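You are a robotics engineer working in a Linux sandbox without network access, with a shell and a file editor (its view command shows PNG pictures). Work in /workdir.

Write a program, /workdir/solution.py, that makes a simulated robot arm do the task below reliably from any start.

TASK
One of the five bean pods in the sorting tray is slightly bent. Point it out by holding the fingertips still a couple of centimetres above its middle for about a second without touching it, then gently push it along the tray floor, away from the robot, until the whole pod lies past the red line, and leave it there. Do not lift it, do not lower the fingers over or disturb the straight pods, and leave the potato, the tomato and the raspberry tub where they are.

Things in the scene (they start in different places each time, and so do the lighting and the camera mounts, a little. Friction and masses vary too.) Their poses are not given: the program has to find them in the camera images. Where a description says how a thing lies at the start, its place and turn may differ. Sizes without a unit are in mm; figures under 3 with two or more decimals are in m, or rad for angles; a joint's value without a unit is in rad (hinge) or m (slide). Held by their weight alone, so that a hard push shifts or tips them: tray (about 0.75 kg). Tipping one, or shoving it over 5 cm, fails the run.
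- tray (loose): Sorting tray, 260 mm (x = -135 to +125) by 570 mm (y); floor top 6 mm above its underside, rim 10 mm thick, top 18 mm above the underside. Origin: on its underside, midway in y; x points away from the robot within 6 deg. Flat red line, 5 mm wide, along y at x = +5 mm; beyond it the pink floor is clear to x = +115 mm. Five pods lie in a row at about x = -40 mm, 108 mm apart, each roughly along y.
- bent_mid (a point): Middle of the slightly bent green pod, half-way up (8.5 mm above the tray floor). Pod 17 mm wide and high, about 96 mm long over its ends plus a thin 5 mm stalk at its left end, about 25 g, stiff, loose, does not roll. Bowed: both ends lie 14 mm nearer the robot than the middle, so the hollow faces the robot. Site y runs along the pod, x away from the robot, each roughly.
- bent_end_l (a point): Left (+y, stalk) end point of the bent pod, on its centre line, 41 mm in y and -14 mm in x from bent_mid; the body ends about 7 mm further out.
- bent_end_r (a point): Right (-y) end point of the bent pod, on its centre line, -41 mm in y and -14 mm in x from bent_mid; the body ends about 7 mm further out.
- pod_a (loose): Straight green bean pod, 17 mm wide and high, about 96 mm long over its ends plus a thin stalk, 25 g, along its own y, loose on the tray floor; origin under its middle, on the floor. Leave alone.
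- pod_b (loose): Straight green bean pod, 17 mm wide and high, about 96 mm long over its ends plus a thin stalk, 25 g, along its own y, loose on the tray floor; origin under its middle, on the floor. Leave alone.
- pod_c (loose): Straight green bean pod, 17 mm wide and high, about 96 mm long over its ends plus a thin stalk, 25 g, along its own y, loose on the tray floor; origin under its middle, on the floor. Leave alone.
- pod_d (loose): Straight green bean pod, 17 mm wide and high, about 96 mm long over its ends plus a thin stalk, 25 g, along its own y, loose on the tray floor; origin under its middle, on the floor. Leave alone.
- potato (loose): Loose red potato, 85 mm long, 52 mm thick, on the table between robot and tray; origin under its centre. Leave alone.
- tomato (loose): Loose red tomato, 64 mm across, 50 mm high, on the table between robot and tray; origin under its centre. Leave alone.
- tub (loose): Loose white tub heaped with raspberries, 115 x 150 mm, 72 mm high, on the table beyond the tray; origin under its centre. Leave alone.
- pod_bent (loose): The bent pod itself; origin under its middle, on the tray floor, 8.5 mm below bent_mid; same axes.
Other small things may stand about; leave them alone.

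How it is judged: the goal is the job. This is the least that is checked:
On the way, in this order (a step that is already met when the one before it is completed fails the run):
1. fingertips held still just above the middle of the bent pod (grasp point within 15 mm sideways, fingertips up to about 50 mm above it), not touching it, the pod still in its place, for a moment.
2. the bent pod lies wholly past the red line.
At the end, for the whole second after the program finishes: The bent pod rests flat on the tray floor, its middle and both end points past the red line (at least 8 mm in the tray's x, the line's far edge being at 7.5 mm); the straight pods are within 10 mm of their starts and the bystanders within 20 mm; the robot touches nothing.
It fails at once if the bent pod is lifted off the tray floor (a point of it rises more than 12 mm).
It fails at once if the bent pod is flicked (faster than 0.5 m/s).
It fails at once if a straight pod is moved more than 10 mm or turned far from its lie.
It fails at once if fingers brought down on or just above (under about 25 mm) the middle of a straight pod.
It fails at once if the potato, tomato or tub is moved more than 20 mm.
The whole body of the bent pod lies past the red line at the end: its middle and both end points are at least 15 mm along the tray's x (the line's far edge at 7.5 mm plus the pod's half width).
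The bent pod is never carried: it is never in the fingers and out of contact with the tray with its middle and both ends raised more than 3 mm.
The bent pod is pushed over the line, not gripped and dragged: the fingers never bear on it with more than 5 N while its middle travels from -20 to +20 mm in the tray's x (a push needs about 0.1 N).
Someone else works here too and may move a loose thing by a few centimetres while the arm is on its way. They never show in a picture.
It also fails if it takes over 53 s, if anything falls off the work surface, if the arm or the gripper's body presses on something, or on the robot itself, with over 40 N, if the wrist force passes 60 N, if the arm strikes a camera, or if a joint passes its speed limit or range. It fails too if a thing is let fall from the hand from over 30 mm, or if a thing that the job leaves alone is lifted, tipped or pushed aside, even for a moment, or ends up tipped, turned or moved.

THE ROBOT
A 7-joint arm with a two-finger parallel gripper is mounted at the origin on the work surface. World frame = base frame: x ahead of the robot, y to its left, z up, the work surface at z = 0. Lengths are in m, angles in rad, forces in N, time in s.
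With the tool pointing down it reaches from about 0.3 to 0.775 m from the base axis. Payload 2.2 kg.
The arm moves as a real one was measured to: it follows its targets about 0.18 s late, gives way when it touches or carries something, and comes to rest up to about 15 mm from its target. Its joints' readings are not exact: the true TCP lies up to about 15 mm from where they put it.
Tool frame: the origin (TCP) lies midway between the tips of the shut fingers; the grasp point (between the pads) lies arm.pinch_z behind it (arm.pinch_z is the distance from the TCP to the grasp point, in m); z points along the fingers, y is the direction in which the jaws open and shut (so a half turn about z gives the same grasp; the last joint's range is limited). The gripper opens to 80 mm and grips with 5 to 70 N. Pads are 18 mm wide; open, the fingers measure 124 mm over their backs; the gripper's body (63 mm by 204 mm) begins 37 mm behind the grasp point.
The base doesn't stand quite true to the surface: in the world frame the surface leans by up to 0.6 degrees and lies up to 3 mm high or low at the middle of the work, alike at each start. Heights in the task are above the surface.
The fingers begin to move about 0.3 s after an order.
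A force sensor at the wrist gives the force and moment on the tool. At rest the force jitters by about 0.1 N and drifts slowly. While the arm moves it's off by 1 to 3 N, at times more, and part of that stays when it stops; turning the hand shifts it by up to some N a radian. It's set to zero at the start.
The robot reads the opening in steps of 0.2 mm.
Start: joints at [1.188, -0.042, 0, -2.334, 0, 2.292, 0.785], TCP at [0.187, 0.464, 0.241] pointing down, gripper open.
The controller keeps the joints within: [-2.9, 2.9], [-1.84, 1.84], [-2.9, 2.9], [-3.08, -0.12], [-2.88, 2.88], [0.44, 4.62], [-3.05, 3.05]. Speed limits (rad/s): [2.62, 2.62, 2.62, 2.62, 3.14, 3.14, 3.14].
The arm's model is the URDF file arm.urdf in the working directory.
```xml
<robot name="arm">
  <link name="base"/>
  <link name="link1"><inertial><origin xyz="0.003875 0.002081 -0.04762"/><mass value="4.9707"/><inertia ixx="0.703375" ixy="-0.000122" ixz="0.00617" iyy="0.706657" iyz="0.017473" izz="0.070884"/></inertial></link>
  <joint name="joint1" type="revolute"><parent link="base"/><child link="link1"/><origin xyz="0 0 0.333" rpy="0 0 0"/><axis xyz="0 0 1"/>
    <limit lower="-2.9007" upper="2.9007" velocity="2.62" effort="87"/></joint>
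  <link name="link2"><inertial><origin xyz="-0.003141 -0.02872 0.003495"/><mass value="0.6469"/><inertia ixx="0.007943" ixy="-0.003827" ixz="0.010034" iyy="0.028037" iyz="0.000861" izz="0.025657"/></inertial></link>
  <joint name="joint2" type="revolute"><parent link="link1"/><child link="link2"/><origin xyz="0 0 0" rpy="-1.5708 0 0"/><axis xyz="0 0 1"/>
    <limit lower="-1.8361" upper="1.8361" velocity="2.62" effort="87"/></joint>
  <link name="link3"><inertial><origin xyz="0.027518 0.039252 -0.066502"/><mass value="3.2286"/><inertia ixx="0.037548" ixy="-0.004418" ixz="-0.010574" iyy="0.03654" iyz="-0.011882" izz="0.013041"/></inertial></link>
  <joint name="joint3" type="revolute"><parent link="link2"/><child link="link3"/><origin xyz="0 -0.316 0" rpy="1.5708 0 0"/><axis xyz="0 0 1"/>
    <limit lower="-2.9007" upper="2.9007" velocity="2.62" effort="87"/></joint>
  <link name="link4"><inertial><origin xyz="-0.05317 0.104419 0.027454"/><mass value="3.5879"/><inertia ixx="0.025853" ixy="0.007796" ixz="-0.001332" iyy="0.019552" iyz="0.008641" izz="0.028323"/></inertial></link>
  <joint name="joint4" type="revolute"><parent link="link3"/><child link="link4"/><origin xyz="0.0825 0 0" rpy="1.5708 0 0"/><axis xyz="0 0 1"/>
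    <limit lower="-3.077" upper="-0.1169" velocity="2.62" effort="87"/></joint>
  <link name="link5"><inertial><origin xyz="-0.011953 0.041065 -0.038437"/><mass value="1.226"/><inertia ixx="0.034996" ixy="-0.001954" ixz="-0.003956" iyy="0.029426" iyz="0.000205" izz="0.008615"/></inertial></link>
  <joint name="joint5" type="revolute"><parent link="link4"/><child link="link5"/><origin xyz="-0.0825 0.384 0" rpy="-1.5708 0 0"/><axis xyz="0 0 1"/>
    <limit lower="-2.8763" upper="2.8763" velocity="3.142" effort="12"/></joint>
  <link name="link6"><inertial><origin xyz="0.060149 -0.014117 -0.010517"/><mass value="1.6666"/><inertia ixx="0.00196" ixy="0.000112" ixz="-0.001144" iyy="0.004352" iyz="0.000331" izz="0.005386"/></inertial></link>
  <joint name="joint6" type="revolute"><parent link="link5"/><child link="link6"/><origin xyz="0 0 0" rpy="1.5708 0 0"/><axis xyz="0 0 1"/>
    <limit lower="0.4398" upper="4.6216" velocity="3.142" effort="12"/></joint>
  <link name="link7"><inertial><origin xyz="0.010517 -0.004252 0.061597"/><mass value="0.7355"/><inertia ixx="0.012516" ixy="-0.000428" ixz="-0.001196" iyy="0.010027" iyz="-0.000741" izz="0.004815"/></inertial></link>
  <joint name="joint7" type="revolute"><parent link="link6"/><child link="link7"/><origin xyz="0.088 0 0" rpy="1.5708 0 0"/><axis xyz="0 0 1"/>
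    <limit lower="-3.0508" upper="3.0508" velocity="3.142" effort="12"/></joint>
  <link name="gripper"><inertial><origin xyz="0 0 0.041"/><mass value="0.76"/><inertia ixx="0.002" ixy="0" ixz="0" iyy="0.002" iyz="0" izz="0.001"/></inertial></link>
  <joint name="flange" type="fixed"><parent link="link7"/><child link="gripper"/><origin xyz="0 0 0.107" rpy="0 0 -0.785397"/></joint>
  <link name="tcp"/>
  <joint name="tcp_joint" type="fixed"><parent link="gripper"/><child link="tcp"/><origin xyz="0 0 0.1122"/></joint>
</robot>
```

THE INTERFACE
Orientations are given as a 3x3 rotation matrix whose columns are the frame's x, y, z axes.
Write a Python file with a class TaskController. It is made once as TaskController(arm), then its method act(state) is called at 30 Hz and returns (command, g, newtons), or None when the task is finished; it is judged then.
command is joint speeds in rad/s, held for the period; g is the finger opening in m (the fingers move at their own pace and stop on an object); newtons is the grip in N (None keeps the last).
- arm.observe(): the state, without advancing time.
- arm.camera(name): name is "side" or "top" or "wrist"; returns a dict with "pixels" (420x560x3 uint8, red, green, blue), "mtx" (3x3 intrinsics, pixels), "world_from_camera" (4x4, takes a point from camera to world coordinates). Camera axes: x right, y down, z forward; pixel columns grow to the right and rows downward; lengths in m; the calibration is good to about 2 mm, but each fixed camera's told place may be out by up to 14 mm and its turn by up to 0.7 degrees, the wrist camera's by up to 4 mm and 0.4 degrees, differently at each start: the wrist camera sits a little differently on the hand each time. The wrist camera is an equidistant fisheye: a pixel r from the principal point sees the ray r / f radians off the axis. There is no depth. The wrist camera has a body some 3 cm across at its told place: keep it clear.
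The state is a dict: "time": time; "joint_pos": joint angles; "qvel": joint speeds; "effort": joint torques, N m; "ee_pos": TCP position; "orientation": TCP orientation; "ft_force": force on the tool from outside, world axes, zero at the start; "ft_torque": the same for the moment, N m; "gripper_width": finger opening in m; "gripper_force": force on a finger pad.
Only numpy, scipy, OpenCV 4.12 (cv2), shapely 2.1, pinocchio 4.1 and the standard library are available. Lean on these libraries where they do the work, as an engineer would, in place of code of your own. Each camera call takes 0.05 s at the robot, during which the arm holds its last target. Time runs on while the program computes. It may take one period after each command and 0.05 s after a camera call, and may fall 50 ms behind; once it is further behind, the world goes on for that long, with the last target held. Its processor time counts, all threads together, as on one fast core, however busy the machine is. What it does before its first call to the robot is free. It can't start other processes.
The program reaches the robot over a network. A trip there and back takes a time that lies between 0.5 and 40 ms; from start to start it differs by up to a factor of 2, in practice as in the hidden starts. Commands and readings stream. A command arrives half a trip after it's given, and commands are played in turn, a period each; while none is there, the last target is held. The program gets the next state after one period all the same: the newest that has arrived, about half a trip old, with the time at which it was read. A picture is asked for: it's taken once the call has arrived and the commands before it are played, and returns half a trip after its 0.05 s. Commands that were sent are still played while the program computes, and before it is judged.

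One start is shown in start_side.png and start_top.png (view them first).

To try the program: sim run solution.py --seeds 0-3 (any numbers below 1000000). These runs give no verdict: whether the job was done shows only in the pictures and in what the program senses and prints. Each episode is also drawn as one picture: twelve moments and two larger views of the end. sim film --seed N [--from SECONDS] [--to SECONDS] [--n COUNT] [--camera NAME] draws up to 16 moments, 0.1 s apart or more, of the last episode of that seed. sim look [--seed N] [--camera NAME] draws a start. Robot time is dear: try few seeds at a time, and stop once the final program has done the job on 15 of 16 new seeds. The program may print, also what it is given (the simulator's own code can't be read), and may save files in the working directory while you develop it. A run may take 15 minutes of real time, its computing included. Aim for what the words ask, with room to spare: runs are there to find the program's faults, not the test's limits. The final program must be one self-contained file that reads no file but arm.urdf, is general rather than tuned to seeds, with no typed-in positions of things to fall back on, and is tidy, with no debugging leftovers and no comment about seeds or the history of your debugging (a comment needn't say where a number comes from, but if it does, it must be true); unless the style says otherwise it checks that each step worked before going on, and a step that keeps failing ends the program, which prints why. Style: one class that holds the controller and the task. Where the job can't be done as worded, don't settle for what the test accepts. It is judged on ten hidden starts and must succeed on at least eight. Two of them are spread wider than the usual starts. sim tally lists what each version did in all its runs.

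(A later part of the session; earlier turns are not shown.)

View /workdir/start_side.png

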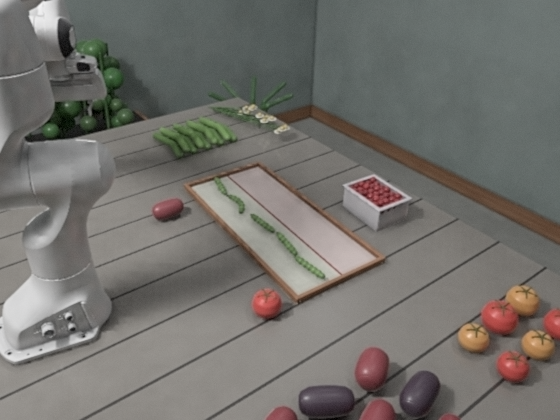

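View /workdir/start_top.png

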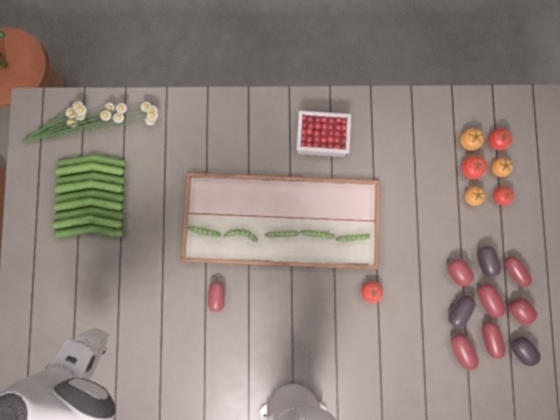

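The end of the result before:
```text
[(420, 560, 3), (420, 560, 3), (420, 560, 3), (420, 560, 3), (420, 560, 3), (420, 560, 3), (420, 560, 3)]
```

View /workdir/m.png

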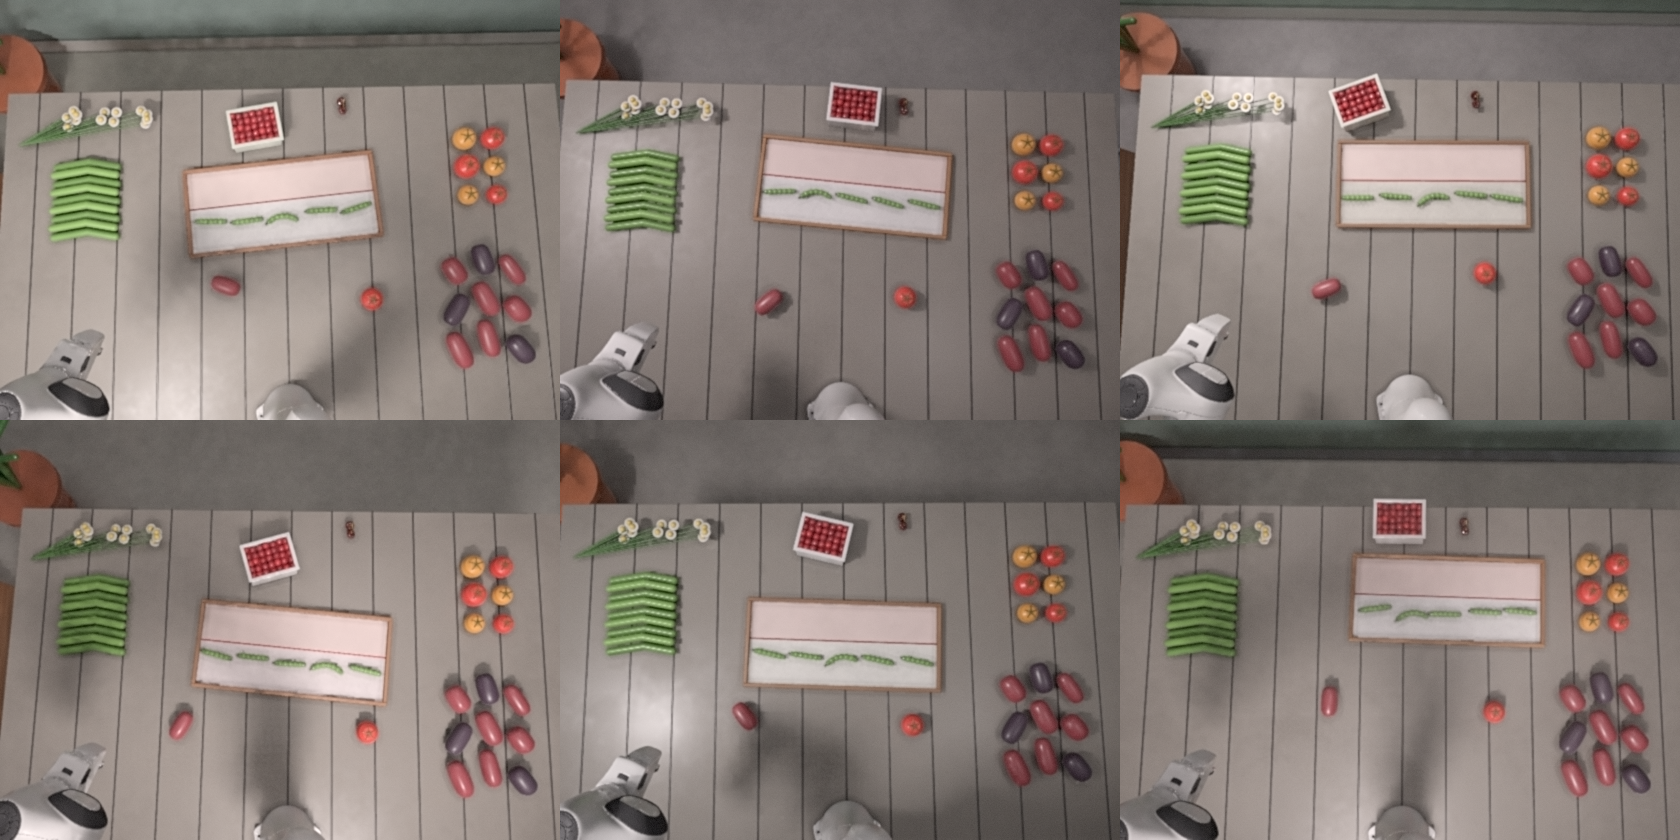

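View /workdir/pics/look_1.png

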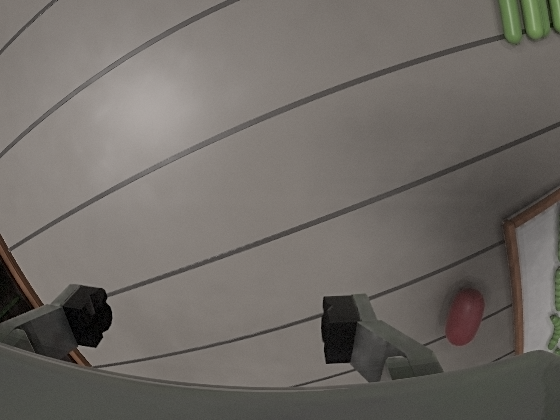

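```bash
cd /workdir; mkdir -p data; cat > probe.py <<'E'
import numpy as np, pinocchio as pin, pickle, cv2
DT=1/30
class TaskController:
    def __init__(s,arm):
        s.arm=arm; s.m=pin.buildModelFromUrdf('arm.urdf'); s.d=s.m.createData(); s.f=s.m.getFrameId('tcp')
        s.st=arm.observe(); s.q=np.array(s.st['joint_pos']); s.g=0.0; s.gen=s.run(); s.log=[]; s.pics=[]
    def fk(s,q):
        pin.framesForwardKinematics(s.m,s.d,q); return s.d.oMf[s.f].copy()
    def ik(s,p,R,q):
        q=q.copy()
        for _ in range(50):
            T=s.fk(q); e=np.r_[p-T.translation,pin.log3(R@T.rotation.T)]
            if np.linalg.norm(e)<1e-6: break
            J=pin.computeFrameJacobian(s.m,s.d,q,s.f,pin.LOCAL_WORLD_ALIGNED)
            J[:,2]=0
            q+=0.7*J.T@np.linalg.solve(J@J.T+1e-5*np.eye(6),e)
        return q
    def act(s,st):
        s.st=st; s.log.append((st,s.q.copy(),s.fk(s.q).translation.copy()))
        try: qn=next(s.gen)
        except StopIteration:
            pickle.dump((s.log,s.pics),open('data/probe.pkl','wb')); return None
        v=(qn-s.q)/DT; s.q=qn
        return v,s.g,20
    def go(s,p,T):
        q0=s.q.copy(); q1=s.ik(np.array(p),np.diag([1.,-1,-1]),q0); n=int(T*30)
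        for i in range(1,n+1):
            u=i/n; yield q0+(q1-q0)*u**3*(10-15*u+6*u*u)
        for i in range(24): yield s.q
        print(p,s.st['ee_pos']-p,s.st['ft_force'])
    def snap(s,n):
        c=s.arm.camera(n); s.pics.append((n,c,s.st)); cv2.imwrite(f'data/p{len(s.pics)}.png',c['pixels'][...,::-1])
        T=np.eye(4);T[:3,:3]=s.st['orientation'];T[:3,3]=s.st['ee_pos']
        print(n,c['mtx'].round(2).tolist(),(np.linalg.inv(T)@c['world_from_camera'] if n=='wrist' else c['world_from_camera']).round(4).tolist())
    def run(s):
        print(s.arm.pinch_z,s.st)
        for n in('top','side','wrist'): s.snap(n)
        yield from s.go([.48,0,.25],3); s.snap('wrist');s.snap('top')
        yield from s.go([.50,0,.15],1.5); s.snap('wrist')
        yield from s.go([.52,0,.08],1.5); s.snap('wrist');s.snap('side')
        yield from s.go([.54,0,.08],1); 
        yield from s.go([.545,0,.08],.5); 
        yield from s.go([.545,0.005,.08],.5); 
        yield from s.go([.54,0.0,.08],.5); 
        yield from s.go([.54,0.0,.085],.5); 
        yield from s.go([.54,0.0,.08],.5); 
        s.g=.025
        yield from s.go([.50,0.0,.08],1.); s.snap('wrist')
E
sim run probe.py --seeds 1
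```

```text
seed 1: ran (20.26 s)
  peaks (forces smoothed over 0.04 s; joint_speed as a share of its limit): {'wrist_N': 0.61, 'joint_speed': 0.29}
  printed:
    0.0088 {'time': 0.0, 'joint_pos': array([ 1.18790066e+00, -4.05328741e-02,  1.00996685e-04, -2.33501465e+00,
            9.03677328e-07,  2.29243045e+00,  7.85398290e-01]), 'qvel': array([-0.00195234,  0.00054415,  0.00244425,  0.00178126,  0.00131731,
            0.00198147,  0.00115959]), 'effort': array([ 1.72996897e-01, -2.69597349e+01,  1.54996357e-01,  2.09145243e+01,
            4.69430357e-01,  2.32430663e+00,  1.97470859e-02]), 'ee_pos': array([0.18659433, 0.46340694, 0.24026056]), 'orientation': array([[ 3.73515371e-01,  9.27623677e-01, -7.63031787e-04],
           [ 9.27621722e-01, -3.73516150e-01, -1.90413280e-03],
           [-2.05132336e-03,  3.41800780e-06, -9.99997896e-01]]), 'ft_force': array([0., 0., 0.]), 'ft_torque': array([ 0.00220777, -0.00505128,  0.00149447]), 'gripper_force': 0.0, 'gripper_width': 0.080541}
    top [[404.16, 0.0, 279.39], [0.0, 404.16, 209.34], [0.0, 0.0, 1.0]] [[-0.0198, -0.9926, 0.1194, 0.4158], [-0.9998, 0.0199, 0.0002, 0.0346], [-0.0026, -0.1194, -0.9928, 1.1933], [0.0, 0.0, 0.0, 1.0]]
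    side [[502.05, 0.0, 277.0], [0.0, 502.05, 207.17], [0.0, 0.0, 1.0]] [[0.7673, -0.3615, 0.5297, -0.1239], [-0.6411, -0.4112, 0.648, -0.8237], [-0.0165, -0.8368, -0.5472, 0.7433], [0.0, 0.0, 0.0, 1.0]]
    wrist [[325.19, 0.0, 281.73], [0.0, 325.19, 204.64], [0.0, 0.0, 1.0]] [[-0.0002, -0.9481, -0.3181, 0.0673], [1.0, -0.0001, -0.0003, 0.0241], [0.0002, -0.3181, 0.9481, -0.092], [0.0, 0.0, 0.0, 1.0]]
    [0.48, 0, 0.25] [ 0.00606505  0.00217986 -0.00577543] [-0.42810891  0.08030004 -0.04083259]
    wrist [[325.19, 0.0, 281.73], [0.0, 325.19, 204.64], [0.0, 0.0, 1.0]] [[-0.0002, -0.9481, -0.3181, 0.0673], [1.0, -0.0001, -0.0003, 0.0241], [0.0002, -0.3181, 0.9481, -0.092], [0.0, 0.0, 0.0, 1.0]]
    top [[404.16, 0.0, 279.39], [0.0, 404.16, 209.34], [0.0, 0.0, 1.0]] [[-0.0198, -0.9926, 0.1194, 0.4158], [-0.9998, 0.0199, 0.0002, 0.0346], [-0.0026, -0.1194, -0.9928, 1.1933], [0.0, 0.0, 0.0, 1.0]]
    [0.5, 0, 0.15] [-0.00375845  0.00209097 -0.00027224] [-0.63281327 -0.11778952  0.01494561]
    wrist [[325.19, 0.0, 281.73], [0.0, 325.19, 204.64], [0.0, 0.0, 1.0]] [[-0.0002, -0.9481, -0.3181, 0.0673], [1.0, -0.0001, -0.0003, 0.0241], [0.0002, -0.3181, 0.9481, -0.092], [0.0, 0.0, 0.0, 1.0]]
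    [0.52, 0, 0.08] [-0.00752619  0.0019944   0.00078251] [-0.53397062 -0.08491382  0.14402513]
    wrist [[325.19, 0.0, 281.73], [0.0, 325.19, 204.64], [0.0, 0.0, 1.0]] [[-0.0002, -0.9481, -0.3181, 0.0673], [1.0, -0.0001, -0.0003, 0.0241], [0.0002, -0.3181, 0.9481, -0.092], [0.0, 0.0, 0.0, 1.0]]
    side [[502.05, 0.0, 277.0], [0.0, 502.05, 207.17], [0.0, 0.0, 1.0]] [[0.7673, -0.3615, 0.5297, -0.1239], [-0.6411, -0.4112, 0.648, -0.8237], [-0.0165, -0.8368, -0.5472, 0.7433], [0.0, 0.0, 0.0, 1.0]]
    [0.54, 0, 0.08] [-0.0054945   0.00208767  0.00010812] [-0.617216    0.04806446  0.01089605]
    [0.545, 0, 0.08] [-0.005459    0.00211209  0.00015645] [-0.51225023 -0.02689787  0.07087824]
    [0.545, 0.005, 0.08] [-0.00545544 -0.00162614  0.0001704 ] [-0.63572818 -0.01908717  0.36180391]
    [0.54, 0.0, 0.08] [-0.00051915  0.00323655  0.0001448 ] [-0.50844992  0.14914999  0.1194472 ]
    [0.54, 0.0, 0.085] [-0.00092608  0.00323997 -0.00502346] [-0.47905926  0.09506859  0.16632245]
    [0.54, 0.0, 0.08] [-9.29574843e-04  3.23601628e-03 -2.78835555e-05] [-0.65282142 -0.0945464   0.1783391 ]
    [0.5, 0.0, 0.08] [ 0.00294274  0.00292566 -0.00572065] [-0.34440194 -0.15143411 -0.04886846]
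    wrist [[325.19, 0.0, 281.73], [0.0, 325.19, 204.64], [0.0, 0.0, 1.0]] [[-0.0002, -0.9481, -0.3181, 0.0673], [1.0, -0.0001, -0.0003, 0.0241], [0.0002, -0.3181, 0.9481, -0.092], [0.0, 0.0, 0.0, 1.0]]
seed 1 drawn, picture: /workdir/pics/film_1_1.png
1 run
```

```bash
cd /workdir; python3 -c "
import cv2,numpy as np
ims=[cv2.imread(f'data/p{i}.png') for i in range(4,10)]
cv2.imwrite('m.png',np.vstack([np.hstack(ims[0:3]),np.hstack(ims[3:6])]))
cv2.imwrite('m2.png',cv2.resize(ims[3],None,fx=2.5,fy=2.5,interpolation=cv2.INTER_CUBIC))
import pickle
log,p=pickle.load(open('data/probe.pkl','rb'))
np.set_printoptions(precision=4,suppress=True,linewidth=200)
for st,q,x in log[::10]: print(round(st['time'],2),(st['joint_pos']-q)*1000,(st['ee_pos']-x)*1000,st['ft_force'].round(1))
"; python3 -c "import matplotlib"
```

View /workdir/m.png

View /workdir/m2.png

```text
0.0 [0. 0. 0. 0. 0. 0. 0.] [ 0.0034 -0.0014  0.    ] [0. 0. 0.]
0.48 [13.6692  0.8238  0.0027  0.6443  0.      0.1574  0.002 ] [-6.2283  2.7993 -0.1207] [-0.1  0.  -0. ]
0.82 [56.9774  5.468   0.0036  4.2776  0.0023  1.04   -0.0029] [-25.0093  13.5729  -0.7969] [-0.8  0.6 -0.4]
1.15 [97.7575 15.0191 -0.5916 11.4937 -0.0006  2.8628  0.0025] [-38.1328  29.9381  -2.2758] [-1.7 -0.3 -1.4]
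1.48 [126.2774  28.3784  -2.1335  20.5657   0.0055   5.4144   0.0072] [-38.1611  48.6957  -4.7354] [0.5 1.1 0.5]
1.82 [132.4299  41.7347  -3.7384  29.0471  -0.0063   8.23     0.011 ] [-23.7943  59.5876  -7.3491] [0.7 1.7 1. ]
2.15 [114.1845  41.3005  -4.7134  28.0386  -0.0019  10.775    0.0111] [-6.3178 54.1471 -7.1743] [ 0.5  1.6 -0.5]
2.48 [77.814  35.7441 -4.8675 22.475  -0.0056 12.5969  0.0072] [ 4.266  36.307  -6.5586] [ 0.6 -0.3 -0.6]
2.82 [36.5105 30.1619 -4.8682 16.9512 -0.0045 13.4915  0.0107] [ 6.8275 15.5574 -6.0828] [-0.9 -0.9  1. ]
3.15 [10.5856 26.6016 -4.8683 13.6068 -0.0083 13.6412  0.0122] [ 6.255   2.8212 -5.7704] [-0.3 -0.1  0.2]
3.48 [ 9.2772 26.0981 -4.8673 13.0335 -0.013  13.6405  0.0135] [ 6.0674  2.1844 -5.7727] [-0.4  0.2  0. ]
3.82 [ 9.2734 26.1011 -4.8619 13.0197 -0.0054 13.6356  0.0151] [ 6.0604  2.1859 -5.7806] [-0.2  0.  -0.1]
4.25 [ 9.2783 21.4157 -4.8676 13.0591 -0.0001  8.8697  0.0129] [ 5.4248  2.186  -3.9324] [-0.5  0.  -0.1]
4.58 [  9.2683 -32.8283  -4.8743   6.6548   0.0074 -45.8883   0.0073] [-4.0108  2.1666 14.7483] [-0.4 -0.2  0.8]
4.92 [  9.2698 -71.9432  -4.8691  -5.2146   0.0231 -69.8503  -0.0055] [-8.0787  2.1601 27.141 ] [-0.9  0.3 -0. ]
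5.25 [  9.274  -40.8025  -4.8647  -4.4834   0.0344 -44.3351  -0.0135] [-4.9473  2.1254 14.6975] [-0.6  0.5 -1.4]
5.58 [  9.2761  -6.2845  -4.8654  -4.2092   0.0316 -13.6587  -0.0146] [-3.9003  2.0944  0.3645] [-0.4  0.2 -0.3]
5.92 [  9.2762  -4.6447  -4.8647  -4.2043   0.0349 -11.7037  -0.0165] [-3.7675  2.0943 -0.2801] [-0.6 -0.2  0. ]
6.25 [  9.2796  -4.6424  -4.8704  -4.2001   0.0355 -11.684   -0.0152] [-3.7615  2.0931 -0.278 ] [-0.6  0.1  0.2]
6.64 [  9.2745 -10.8003  -4.864   -6.2164   0.0369 -15.7169  -0.0229] [-4.4925  2.0939  1.6896] [-0.8 -0.1  0.1]
6.97 [  9.2713 -51.8098  -4.861  -23.4298   0.0512 -35.5145  -0.029 ] [-9.2622  2.0902 14.2732] [-1.   0.3  0.6]
7.31 [  9.2769 -73.6549  -4.8721 -45.172    0.0724 -34.0584  -0.0476] [-14.1851   2.0478  18.4728] [-1.1 -0.6  0.2]
7.64 [  9.2792 -47.9227  -4.8675 -36.518    0.0842 -19.5082  -0.0543] [-11.5792   2.0116  10.529 ] [-1.1 -0.2 -0. ]
7.97 [  9.2783 -16.4712  -4.864  -22.1174   0.0901  -5.1592  -0.0552] [-8.5732  1.9954  0.6487] [-0.4  0.   0.1]
8.31 [  9.2802 -14.9827  -4.8614 -19.473    0.0913  -5.0544  -0.0561] [-7.5364  2.0024  0.7758] [-0.6  0.1  0.3]
8.64 [  9.2801 -14.9868  -4.8643 -19.4483   0.087   -5.0542  -0.0539] [-7.5223  2.0007  0.7862] [-0.6 -0.   0.2]
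9.07 [  9.282  -19.9603  -4.8595 -27.8317   0.0935  -1.3536  -0.0543] [-9.835   2.0055  0.8762] [-0.7 -0.1  0.1]
9.41 [  9.2749 -34.8691  -4.8694 -51.3929   0.095   15.7012  -0.0541] [-14.5115   2.0268   2.2506] [-0.8  0.3 -0.3]
9.74 [  9.2761 -23.1664  -4.868  -39.0577   0.09    25.2806  -0.06  ] [-8.8252  2.0758  1.2085] [-0.2 -0.1  0.5]
10.07 [  9.2772 -14.1438  -4.8692 -28.3928   0.0894  25.3534  -0.0613] [-5.5558  2.0873  0.0715] [-0.6 -0.1  0. ]
10.41 [  9.2737 -14.1339  -4.8609 -28.2783   0.095   25.3612  -0.061 ] [-5.4973  2.0908  0.1063] [-0.6  0.1  0.1]
10.74 [  9.2782 -15.3858  -4.8663 -30.4796   0.0947  26.3097  -0.0557] [-6.1072  2.0901  0.1047] [-0.5 -0.   0.1]
11.07 [  9.2839 -20.939   -4.8697 -38.2908   0.0915  29.8447  -0.0589] [-7.9158  2.1037  0.7172] [-0.9  0.   0.4]
11.41 [  9.2737 -14.8231  -4.8683 -29.3444   0.0943  26.8671  -0.0622] [-5.4882  2.1088  0.2509] [-0.4 -0.1 -0.2]
11.74 [  9.2791 -14.5189  -4.87   -29.1414   0.0906  26.8745  -0.0535] [-5.4588  2.1105  0.1578] [-0.4 -0.1  0.1]
12.07 [  7.3458 -14.5278  -4.8701 -29.1542   0.0946  26.8699  -1.9774] [-5.463   1.0569  0.1577] [-0.6 -0.1 -0. ]
12.41 [  0.1021 -14.5664  -4.2677 -29.1615   0.0964  26.7872  -9.2366] [-5.4548 -2.5326  0.1679] [-0.7 -0.2  0.3]
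12.74 [  0.1031 -14.5617  -2.7439 -29.142    0.0936  26.7638  -9.2314] [-5.4564 -1.6259  0.1689] [-0.6 -0.1  0.3]
13.07 [  0.1018 -14.5651  -2.7421 -29.1456   0.0939  26.7642  -9.2327] [-5.4573 -1.6256  0.1696] [-0.7  0.2  0.3]
13.41 [  3.021  -11.2724  -2.7406 -23.3631   0.0943  24.2593  -6.3172] [-3.8804 -0.0238  0.1677] [-0.6 -0.1  0.1]
13.74 [  9.2695  -4.2032  -2.7436 -10.944    0.0988  18.6817  -0.0567] [-0.5078  3.3696  0.1505] [-0.5 -0.1  0.3]
14.07 [  9.0284  -4.2125  -2.737  -10.9514   0.0924  18.6301  -0.0577] [-0.5197  3.2432  0.1483] [-0.5  0.2  0.2]
14.41 [  9.0319  -4.1997  -2.742  -10.9467   0.0886  18.6352  -0.0591] [-0.5195  3.2421  0.1435] [-0.6  0.1  0. ]
14.74 [  9.033    0.9551  -2.7399 -10.4009   0.0926  23.1375  -0.0581] [-0.5499  3.244  -2.0551] [-0.7 -0.1  0.3]
15.07 [ 9.0336  7.5806 -2.7405 -9.7042  0.0899 27.4921 -0.057 ] [-0.8885  3.2417 -5.011 ] [-0.5  0.1  0.1]
15.41 [ 9.0359  7.5728 -2.7507 -9.6978  0.0876 27.3084 -0.051 ] [-0.9232  3.2366 -5.0211] [-0.5 -0.1  0.1]
15.74 [ 9.021   7.5793 -2.75   -9.6998  0.0823 27.3023 -0.0531] [-0.9272  3.2288 -5.0259] [-0.6  0.   0.1]
16.07 [  9.0345   0.9594  -2.7457 -10.3998   0.0885  21.3779  -0.0539] [-0.9344  3.2386 -2.2161] [-0.5  0.   0.1]
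16.41 [  9.0364  -4.2049  -2.7441 -10.9478   0.0919  16.7701  -0.0594] [-0.9257  3.2405 -0.0227] [-0.7 -0.1  0.2]
16.74 [  9.0281  -4.2002  -2.7387 -10.9443   0.0893  16.7672  -0.0561] [-0.9257  3.2392 -0.0243] [-0.5  0.   0.2]
17.07 [  9.031   -4.2006  -2.7393 -10.9469   0.0921  16.7782  -0.0572] [-0.9246  3.2405 -0.024 ] [-0.6 -0.2 -0. ]
17.41 [ 9.0301  8.9992 -2.7484 11.9827  0.092   7.047  -0.061 ] [ 5.4532  3.2342 -0.0712] [-0.7  0.  -0.1]
17.74 [  8.901   53.2704  -2.7414  70.7495   0.0889 -26.7734  -0.0511] [17.6055  3.0934 -6.3653] [-0.5  1.1 -0.2]
18.07 [  8.875   39.4154  -2.7452  42.2758   0.0851 -18.9926  -0.0513] [ 8.1302  2.9548 -7.712 ] [-0.2  0.5  0.4]
18.41 [  8.8701  23.8677  -2.7439  23.0367   0.0841 -14.3157  -0.0571] [ 2.9741  2.9258 -5.699 ] [-0.4 -0.2  0.1]
18.74 [  8.8691  23.8524  -2.7422  22.9359   0.0834 -14.2228  -0.0499] [ 2.9449  2.926  -5.7161] [-0.5  0.   0.1]
Traceback (most recent call last):
  File "<string>", line 1, in <module>
    import matplotlib
ModuleNotFoundError: No module named 'matplotlib'
```

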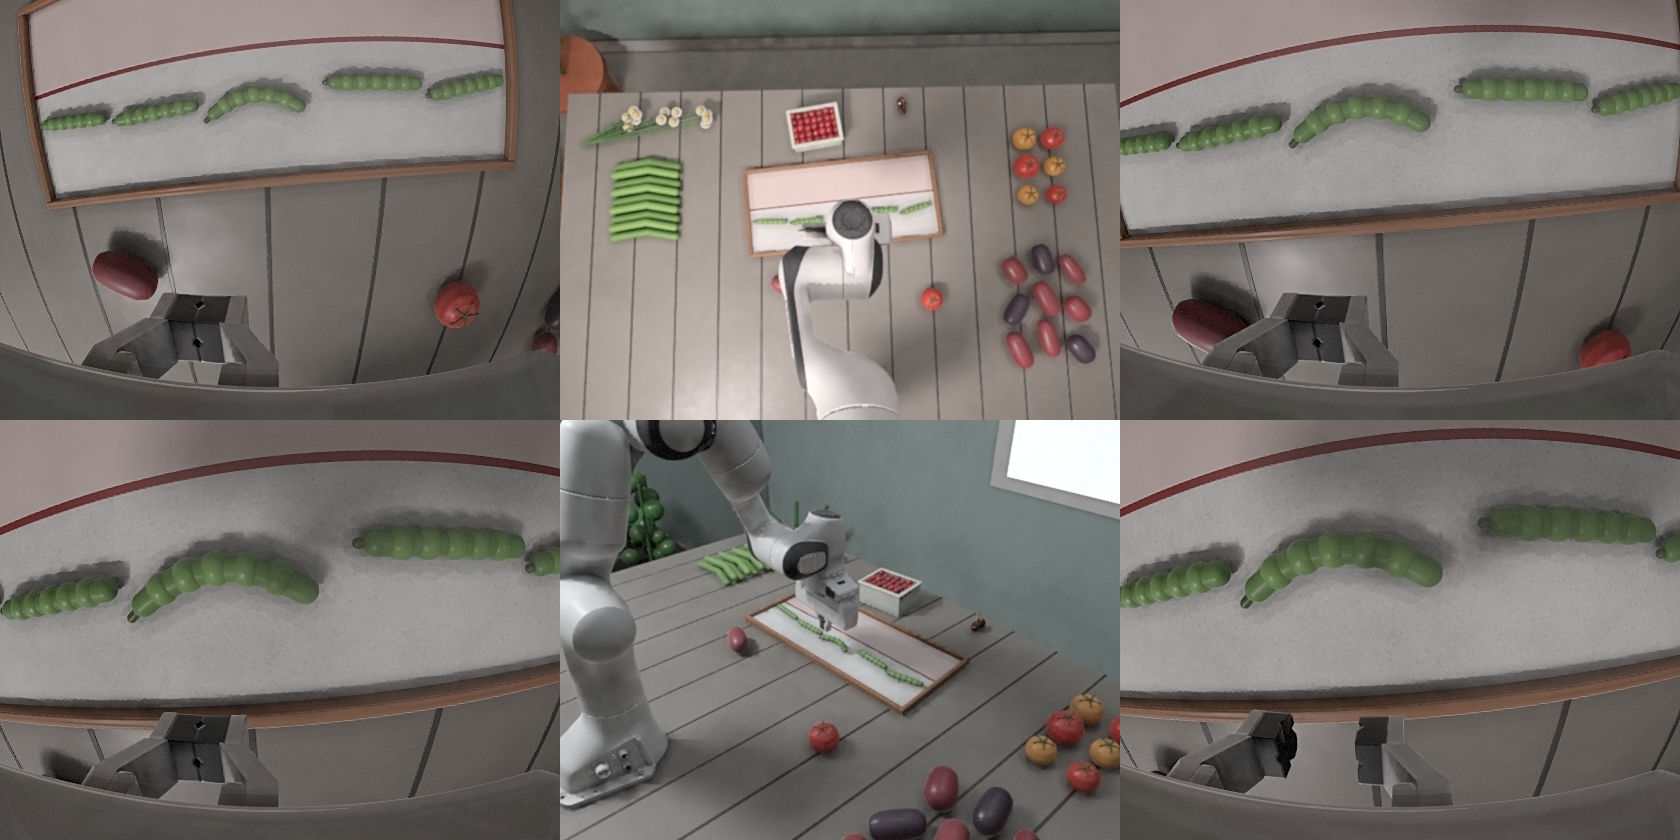

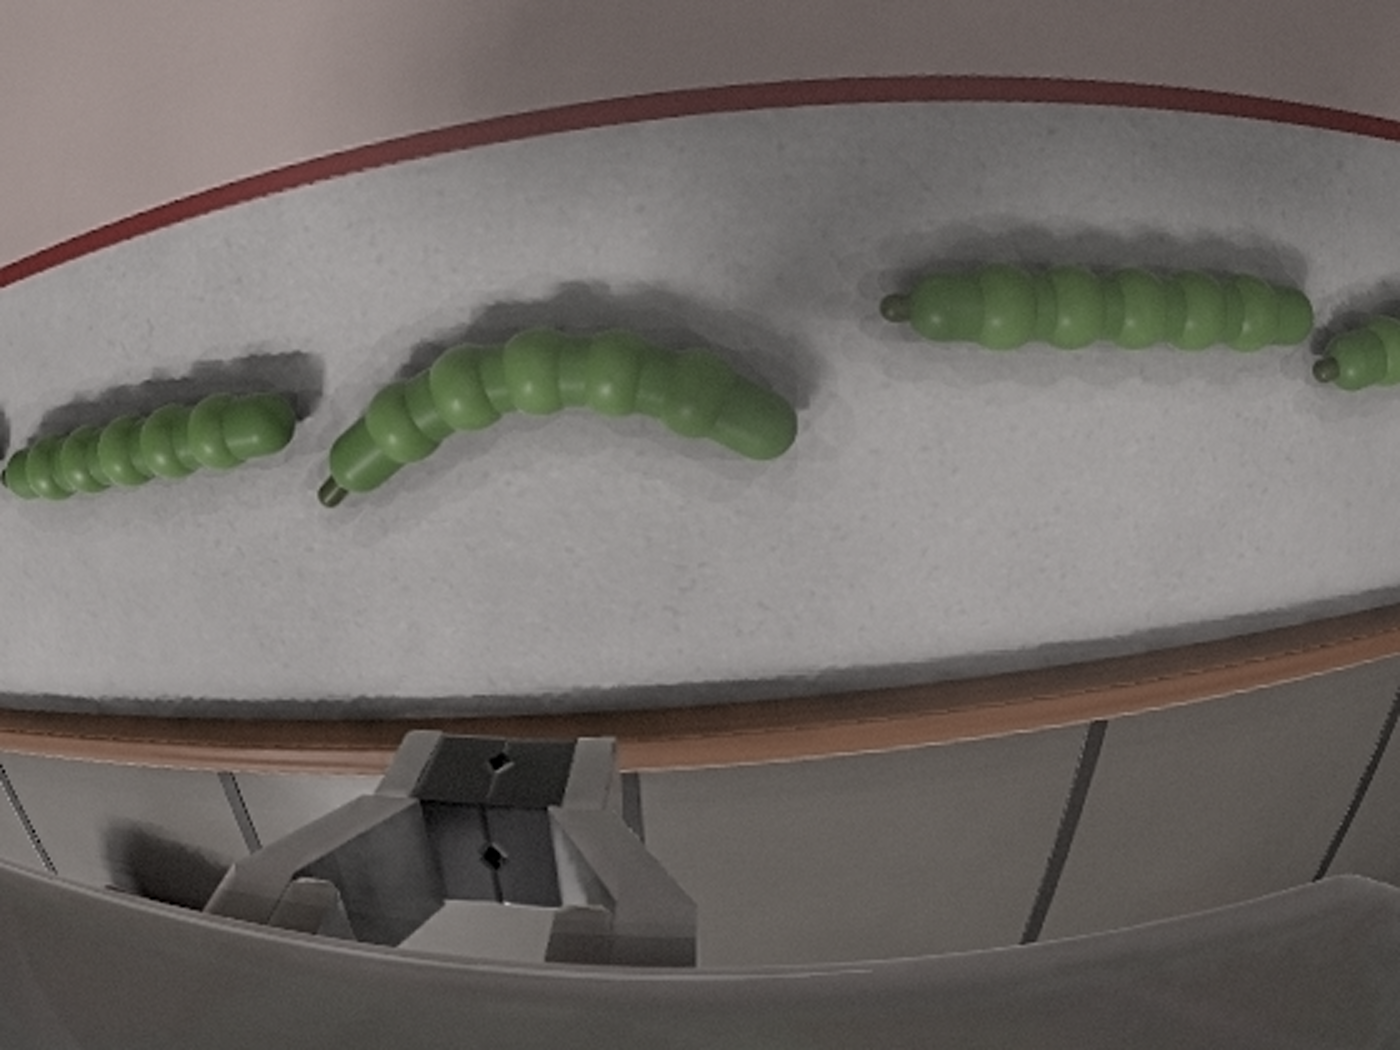

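```bash
cd /workdir; cat > off.py <<'E'
import pickle,cv2,numpy as np
log,p=pickle.load(open('data/probe.pkl','rb'))
def rect(c,fish,z,x0=.80,y0=.38,w=760,h=420,r=.001):
    T=np.linalg.inv(c['world_from_camera']); H=T[:3]@np.array([[0,-r,x0],[-r,0,y0],[0,0,z],[0,0,1]])
    if not fish: return cv2.warpPerspective(c['pixels'],c['mtx']@H,(w,h),flags=cv2.WARP_INVERSE_MAP|cv2.INTER_LINEAR)
    m=cv2.fisheye.initUndistortRectifyMap(c['mtx'],np.zeros(4),np.eye(3),np.linalg.inv(H),(w,h),cv2.CV_32FC1)
    return cv2.remap(c['pixels'],*m,cv2.INTER_LINEAR)
out=[]
for i in(0,3,6):
    im=rect(p[i][1],i>0,.0145); f=im.astype(np.float32); s=f.sum(2)+30
    red=(f[...,0]-f[...,1])/s; gr=(f[...,1]-(f[...,0]+f[...,2])/2)/s
    out.append(np.hstack([im[...,::-1],cv2.cvtColor(np.clip(128+red*600,0,255).astype(np.uint8),8),cv2.cvtColor(np.clip(128+gr*600,0,255).astype(np.uint8),8)]))
    print(i,red[:,300].round(2)[::2].tolist() if i<4 else '')
cv2.imwrite('m.png',np.vstack(out))
c=p[6][1]; cv2.imwrite('m2.png',cv2.resize(c['pixels'][270:370,140:270,::-1],None,fx=8,fy=8,interpolation=0))
T=np.eye(4);T[:3,:3]=p[6][2]['orientation'];T[:3,3]=p[6][2]['ee_pos']
M=np.linalg.inv(c['world_from_camera'])@T
for q in([.009,0,0],[.009,.008,0],[.009,-.008,0],[.009,0,-.0088],[.009,0,-.0176]):
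    v=M@np.r_[q,1]; print(q,cv2.fisheye.distortPoints((v[:2]/v[2]).reshape(1,1,2),c['mtx'],np.zeros(4)))
print(c['pixels'][285:325,190].tolist()); print(c['pixels'][300,160:250,1].tolist())
E
python3 off.py
```

View /workdir/m.png

View /workdir/m2.png

```text
0 [0.25999999046325684, 0.25999999046325684, 0.25999999046325684, 0.27000001072883606, 0.28999999165534973, 0.3100000023841858, 0.3199999928474426, 0.3199999928474426, 0.28999999165534973, 0.25999999046325684, 0.23000000417232513, 0.20000000298023224, 0.18000000715255737, 0.15000000596046448, 0.10000000149011612, 0.05999999865889549, 0.03999999910593033, 0.029999999329447746, 0.019999999552965164, 0.009999999776482582, 0.009999999776482582, 0.009999999776482582, 0.009999999776482582, 0.009999999776482582, 0.009999999776482582, 0.009999999776482582, 0.009999999776482582, 0.009999999776482582, 0.009999999776482582, 0.019999999552965164, 0.019999999552965164, 0.019999999552965164, 0.019999999552965164, 0.019999999552965164, 0.019999999552965164, 0.019999999552965164, 0.019999999552965164, 0.019999999552965164, 0.019999999552965164, 0.019999999552965164, 0.019999999552965164, 0.019999999552965164, 0.019999999552965164, 0.019999999552965164, 0.029999999329447746, 0.03999999910593033, 0.05000000074505806, 0.05999999865889549, 0.07999999821186066, 0.07999999821186066, 0.07999999821186066, 0.07999999821186066, 0.09000000357627869, 0.09000000357627869, 0.07999999821186066, 0.05999999865889549, 0.05000000074505806, 0.03999999910593033, 0.03999999910593033, 0.03999999910593033, 0.03999999910593033, 0.03999999910593033, 0.03999999910593033, 0.03999999910593033, 0.03999999910593033, 0.03999999910593033, 0.03999999910593033, 0.03999999910593033, 0.03999999910593033, 0.029999999329447746, 0.029999999329447746, 0.029999999329447746, 0.029999999329447746, 0.029999999329447746, 0.029999999329447746, 0.029999999329447746, 0.029999999329447746, 0.029999999329447746, 0.029999999329447746, 0.029999999329447746, 0.029999999329447746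, 0.029999999329447746, 0.029999999329447746, 0.029999999329447746, 0.029999999329447746, 0.029999999329447746, 0.029999999329447746, 0.029999999329447746, 0.029999999329447746, 0.029999999329447746, 0.029999999329447746, 0.029999999329447746, 0.029999999329447746, 0.029999999329447746, 0.029999999329447746, 0.029999999329447746, 0.029999999329447746, 0.029999999329447746, 0.029999999329447746, 0.029999999329447746, 0.029999999329447746, 0.029999999329447746, 0.029999999329447746, 0.029999999329447746, 0.03999999910593033, 0.03999999910593033, 0.03999999910593033, 0.03999999910593033, 0.05000000074505806, 0.05000000074505806, 0.03999999910593033, 0.029999999329447746, 0.029999999329447746, 0.019999999552965164, 0.019999999552965164, 0.019999999552965164, 0.009999999776482582, 0.009999999776482582, 0.009999999776482582, 0.009999999776482582, 0.009999999776482582, 0.009999999776482582, 0.009999999776482582, 0.009999999776482582, 0.009999999776482582, 0.009999999776482582, 0.009999999776482582, 0.009999999776482582, 0.009999999776482582, 0.009999999776482582, 0.009999999776482582, 0.009999999776482582, 0.009999999776482582, 0.0, 0.0, 0.0, 0.0, 0.0, 0.0, 0.0, 0.0, 0.0, 0.009999999776482582, 0.009999999776482582, 0.009999999776482582, 0.009999999776482582, 0.009999999776482582, 0.009999999776482582, 0.009999999776482582, 0.009999999776482582, 0.009999999776482582, 0.009999999776482582, 0.009999999776482582, 0.009999999776482582, 0.009999999776482582, 0.009999999776482582, 0.009999999776482582, 0.009999999776482582, 0.009999999776482582, 0.009999999776482582, 0.009999999776482582, 0.009999999776482582, 0.009999999776482582, 0.009999999776482582, 0.009999999776482582, 0.009999999776482582, 0.009999999776482582, 0.009999999776482582, 0.019999999552965164, 0.019999999552965164, 0.019999999552965164, 0.019999999552965164, 0.029999999329447746, 0.05000000074505806, 0.05999999865889549, 0.07999999821186066, 0.07999999821186066, 0.07999999821186066, 0.07999999821186066, 0.07000000029802322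, 0.05999999865889549, 0.05999999865889549, 0.05000000074505806, 0.03999999910593033, 0.029999999329447746, 0.029999999329447746, 0.029999999329447746, 0.029999999329447746, 0.029999999329447746, 0.019999999552965164, 0.019999999552965164, 0.019999999552965164, 0.019999999552965164, 0.019999999552965164, 0.019999999552965164, 0.019999999552965164, 0.019999999552965164, 0.019999999552965164, 0.019999999552965164, 0.019999999552965164, 0.019999999552965164, 0.019999999552965164, 0.019999999552965164, 0.019999999552965164, 0.019999999552965164, 0.019999999552965164, 0.019999999552965164, 0.019999999552965164, 0.019999999552965164, 0.019999999552965164]
3 [0.0, 0.0, 0.0, 0.0, 0.0, 0.0, 0.0, 0.0, 0.0, 0.0, 0.0, 0.0, 0.0, 0.0, 0.0, 0.0, 0.0, 0.0, 0.0, 0.0, 0.0, 0.0, 0.0, 0.0, 0.0, 0.0, 0.0, 0.0, 0.0, 0.0, 0.0, 0.0, 0.0, 0.0, 0.0, 0.0, 0.0, 0.0, 0.0, 0.0, 0.0, 0.0, 0.0, 0.0, 0.0, 0.0, 0.0, 0.0, 0.0, 0.0, 0.0, 0.0, 0.0, 0.0, 0.0, 0.0, 0.0, 0.0, 0.0, 0.0, 0.0, 0.0, 0.0, 0.0, 0.0, 0.0, 0.0, 0.0, 0.0, 0.029999999329447746, 0.029999999329447746, 0.029999999329447746, 0.029999999329447746, 0.029999999329447746, 0.029999999329447746, 0.029999999329447746, 0.029999999329447746, 0.029999999329447746, 0.029999999329447746, 0.029999999329447746, 0.029999999329447746, 0.029999999329447746, 0.029999999329447746, 0.029999999329447746, 0.029999999329447746, 0.029999999329447746, 0.029999999329447746, 0.029999999329447746, 0.029999999329447746, 0.029999999329447746, 0.029999999329447746, 0.029999999329447746, 0.029999999329447746, 0.029999999329447746, 0.029999999329447746, 0.029999999329447746, 0.029999999329447746, 0.029999999329447746, 0.029999999329447746, 0.05999999865889549, 0.14000000059604645, 0.10999999940395355, 0.029999999329447746, 0.009999999776482582, 0.009999999776482582, 0.009999999776482582, 0.009999999776482582, 0.009999999776482582, 0.009999999776482582, 0.009999999776482582, 0.009999999776482582, 0.009999999776482582, 0.009999999776482582, 0.009999999776482582, 0.009999999776482582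, 0.009999999776482582, 0.009999999776482582, 0.009999999776482582, 0.0, 0.009999999776482582, 0.0, -0.0, -0.029999999329447746, -0.03999999910593033, -0.05000000074505806, -0.05999999865889549, -0.05999999865889549, -0.05999999865889549, -0.05000000074505806, -0.03999999910593033, -0.019999999552965164, 0.0, 0.0, 0.0, 0.009999999776482582, 0.009999999776482582, 0.009999999776482582, 0.009999999776482582, 0.009999999776482582, 0.009999999776482582, 0.009999999776482582, 0.009999999776482582, 0.009999999776482582, 0.009999999776482582, 0.009999999776482582, 0.009999999776482582, 0.009999999776482582, 0.009999999776482582, 0.009999999776482582, 0.009999999776482582, 0.009999999776482582, 0.009999999776482582, 0.009999999776482582, 0.009999999776482582, 0.009999999776482582, 0.009999999776482582, 0.009999999776482582, 0.009999999776482582, 0.009999999776482582, 0.009999999776482582, 0.009999999776482582, 0.009999999776482582, 0.009999999776482582, 0.009999999776482582, 0.019999999552965164, 0.03999999910593033, 0.07999999821186066, 0.09000000357627869, 0.07000000029802322, 0.09000000357627869, 0.07000000029802322, 0.05000000074505806, 0.029999999329447746, 0.019999999552965164, 0.009999999776482582, 0.009999999776482582, 0.009999999776482582, 0.009999999776482582, 0.009999999776482582, 0.009999999776482582, 0.009999999776482582, 0.009999999776482582, 0.009999999776482582, 0.009999999776482582, 0.009999999776482582, 0.009999999776482582, 0.009999999776482582, 0.009999999776482582, 0.009999999776482582, 0.009999999776482582, 0.009999999776482582, 0.009999999776482582, 0.009999999776482582, 0.009999999776482582, 0.009999999776482582, 0.009999999776482582, 0.009999999776482582, 0.009999999776482582, 0.009999999776482582, 0.009999999776482582, 0.009999999776482582, 0.009999999776482582, 0.009999999776482582, 0.009999999776482582, 0.009999999776482582, 0.009999999776482582, 0.009999999776482582, 0.009999999776482582, 0.009999999776482582, 0.009999999776482582]
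6 
[0.009, 0, 0] [[[210.38102671 281.89419774]]]
[0.009, 0.008, 0] [[[233.69250167 282.5775617 ]]]
[0.009, -0.008, 0] [[[187.78357579 280.97290493]]]
[0.009, 0, -0.0088] [[[205.10171571 296.52129378]]]
[0.009, 0, -0.0176] [[[199.13618896 313.2772581 ]]]
[[76, 70, 68], [63, 55, 51], [35, 25, 19], [45, 32, 26], [48, 35, 27], [54, 39, 30], [60, 45, 37], [54, 40, 32], [58, 46, 39], [89, 80, 75], [55, 49, 46], [41, 38, 35], [40, 38, 36], [40, 39, 38], [41, 41, 39], [38, 37, 35], [36, 36, 34], [36, 36, 33], [39, 38, 36], [39, 37, 35], [34, 33, 30], [34, 33, 31], [36, 36, 34], [42, 41, 39], [32, 32, 30], [44, 43, 41], [36, 35, 33], [42, 41, 40], [41, 40, 39], [40, 39, 38], [32, 31, 30], [42, 41, 40], [36, 34, 33], [30, 29, 28], [34, 33, 33], [33, 32, 32], [32, 31, 31], [21, 20, 20], [33, 32, 32], [40, 39, 39]]
[97, 95, 95, 92, 92, 96, 93, 94, 93, 96, 93, 93, 95, 63, 63, 47, 39, 38, 35, 37, 41, 39, 36, 38, 41, 34, 37, 38, 42, 35, 37, 35, 37, 39, 40, 43, 40, 30, 43, 42, 41, 63, 59, 44, 36, 42, 44, 41, 36, 47, 44, 41, 42, 44, 38, 41, 38, 40, 42, 45, 41, 45, 45, 43, 41, 42, 42, 41, 39, 44, 94, 98, 97, 96, 95, 93, 94, 92, 94, 95, 92, 94, 95, 93, 83, 59, 72, 87, 84, 86]
```

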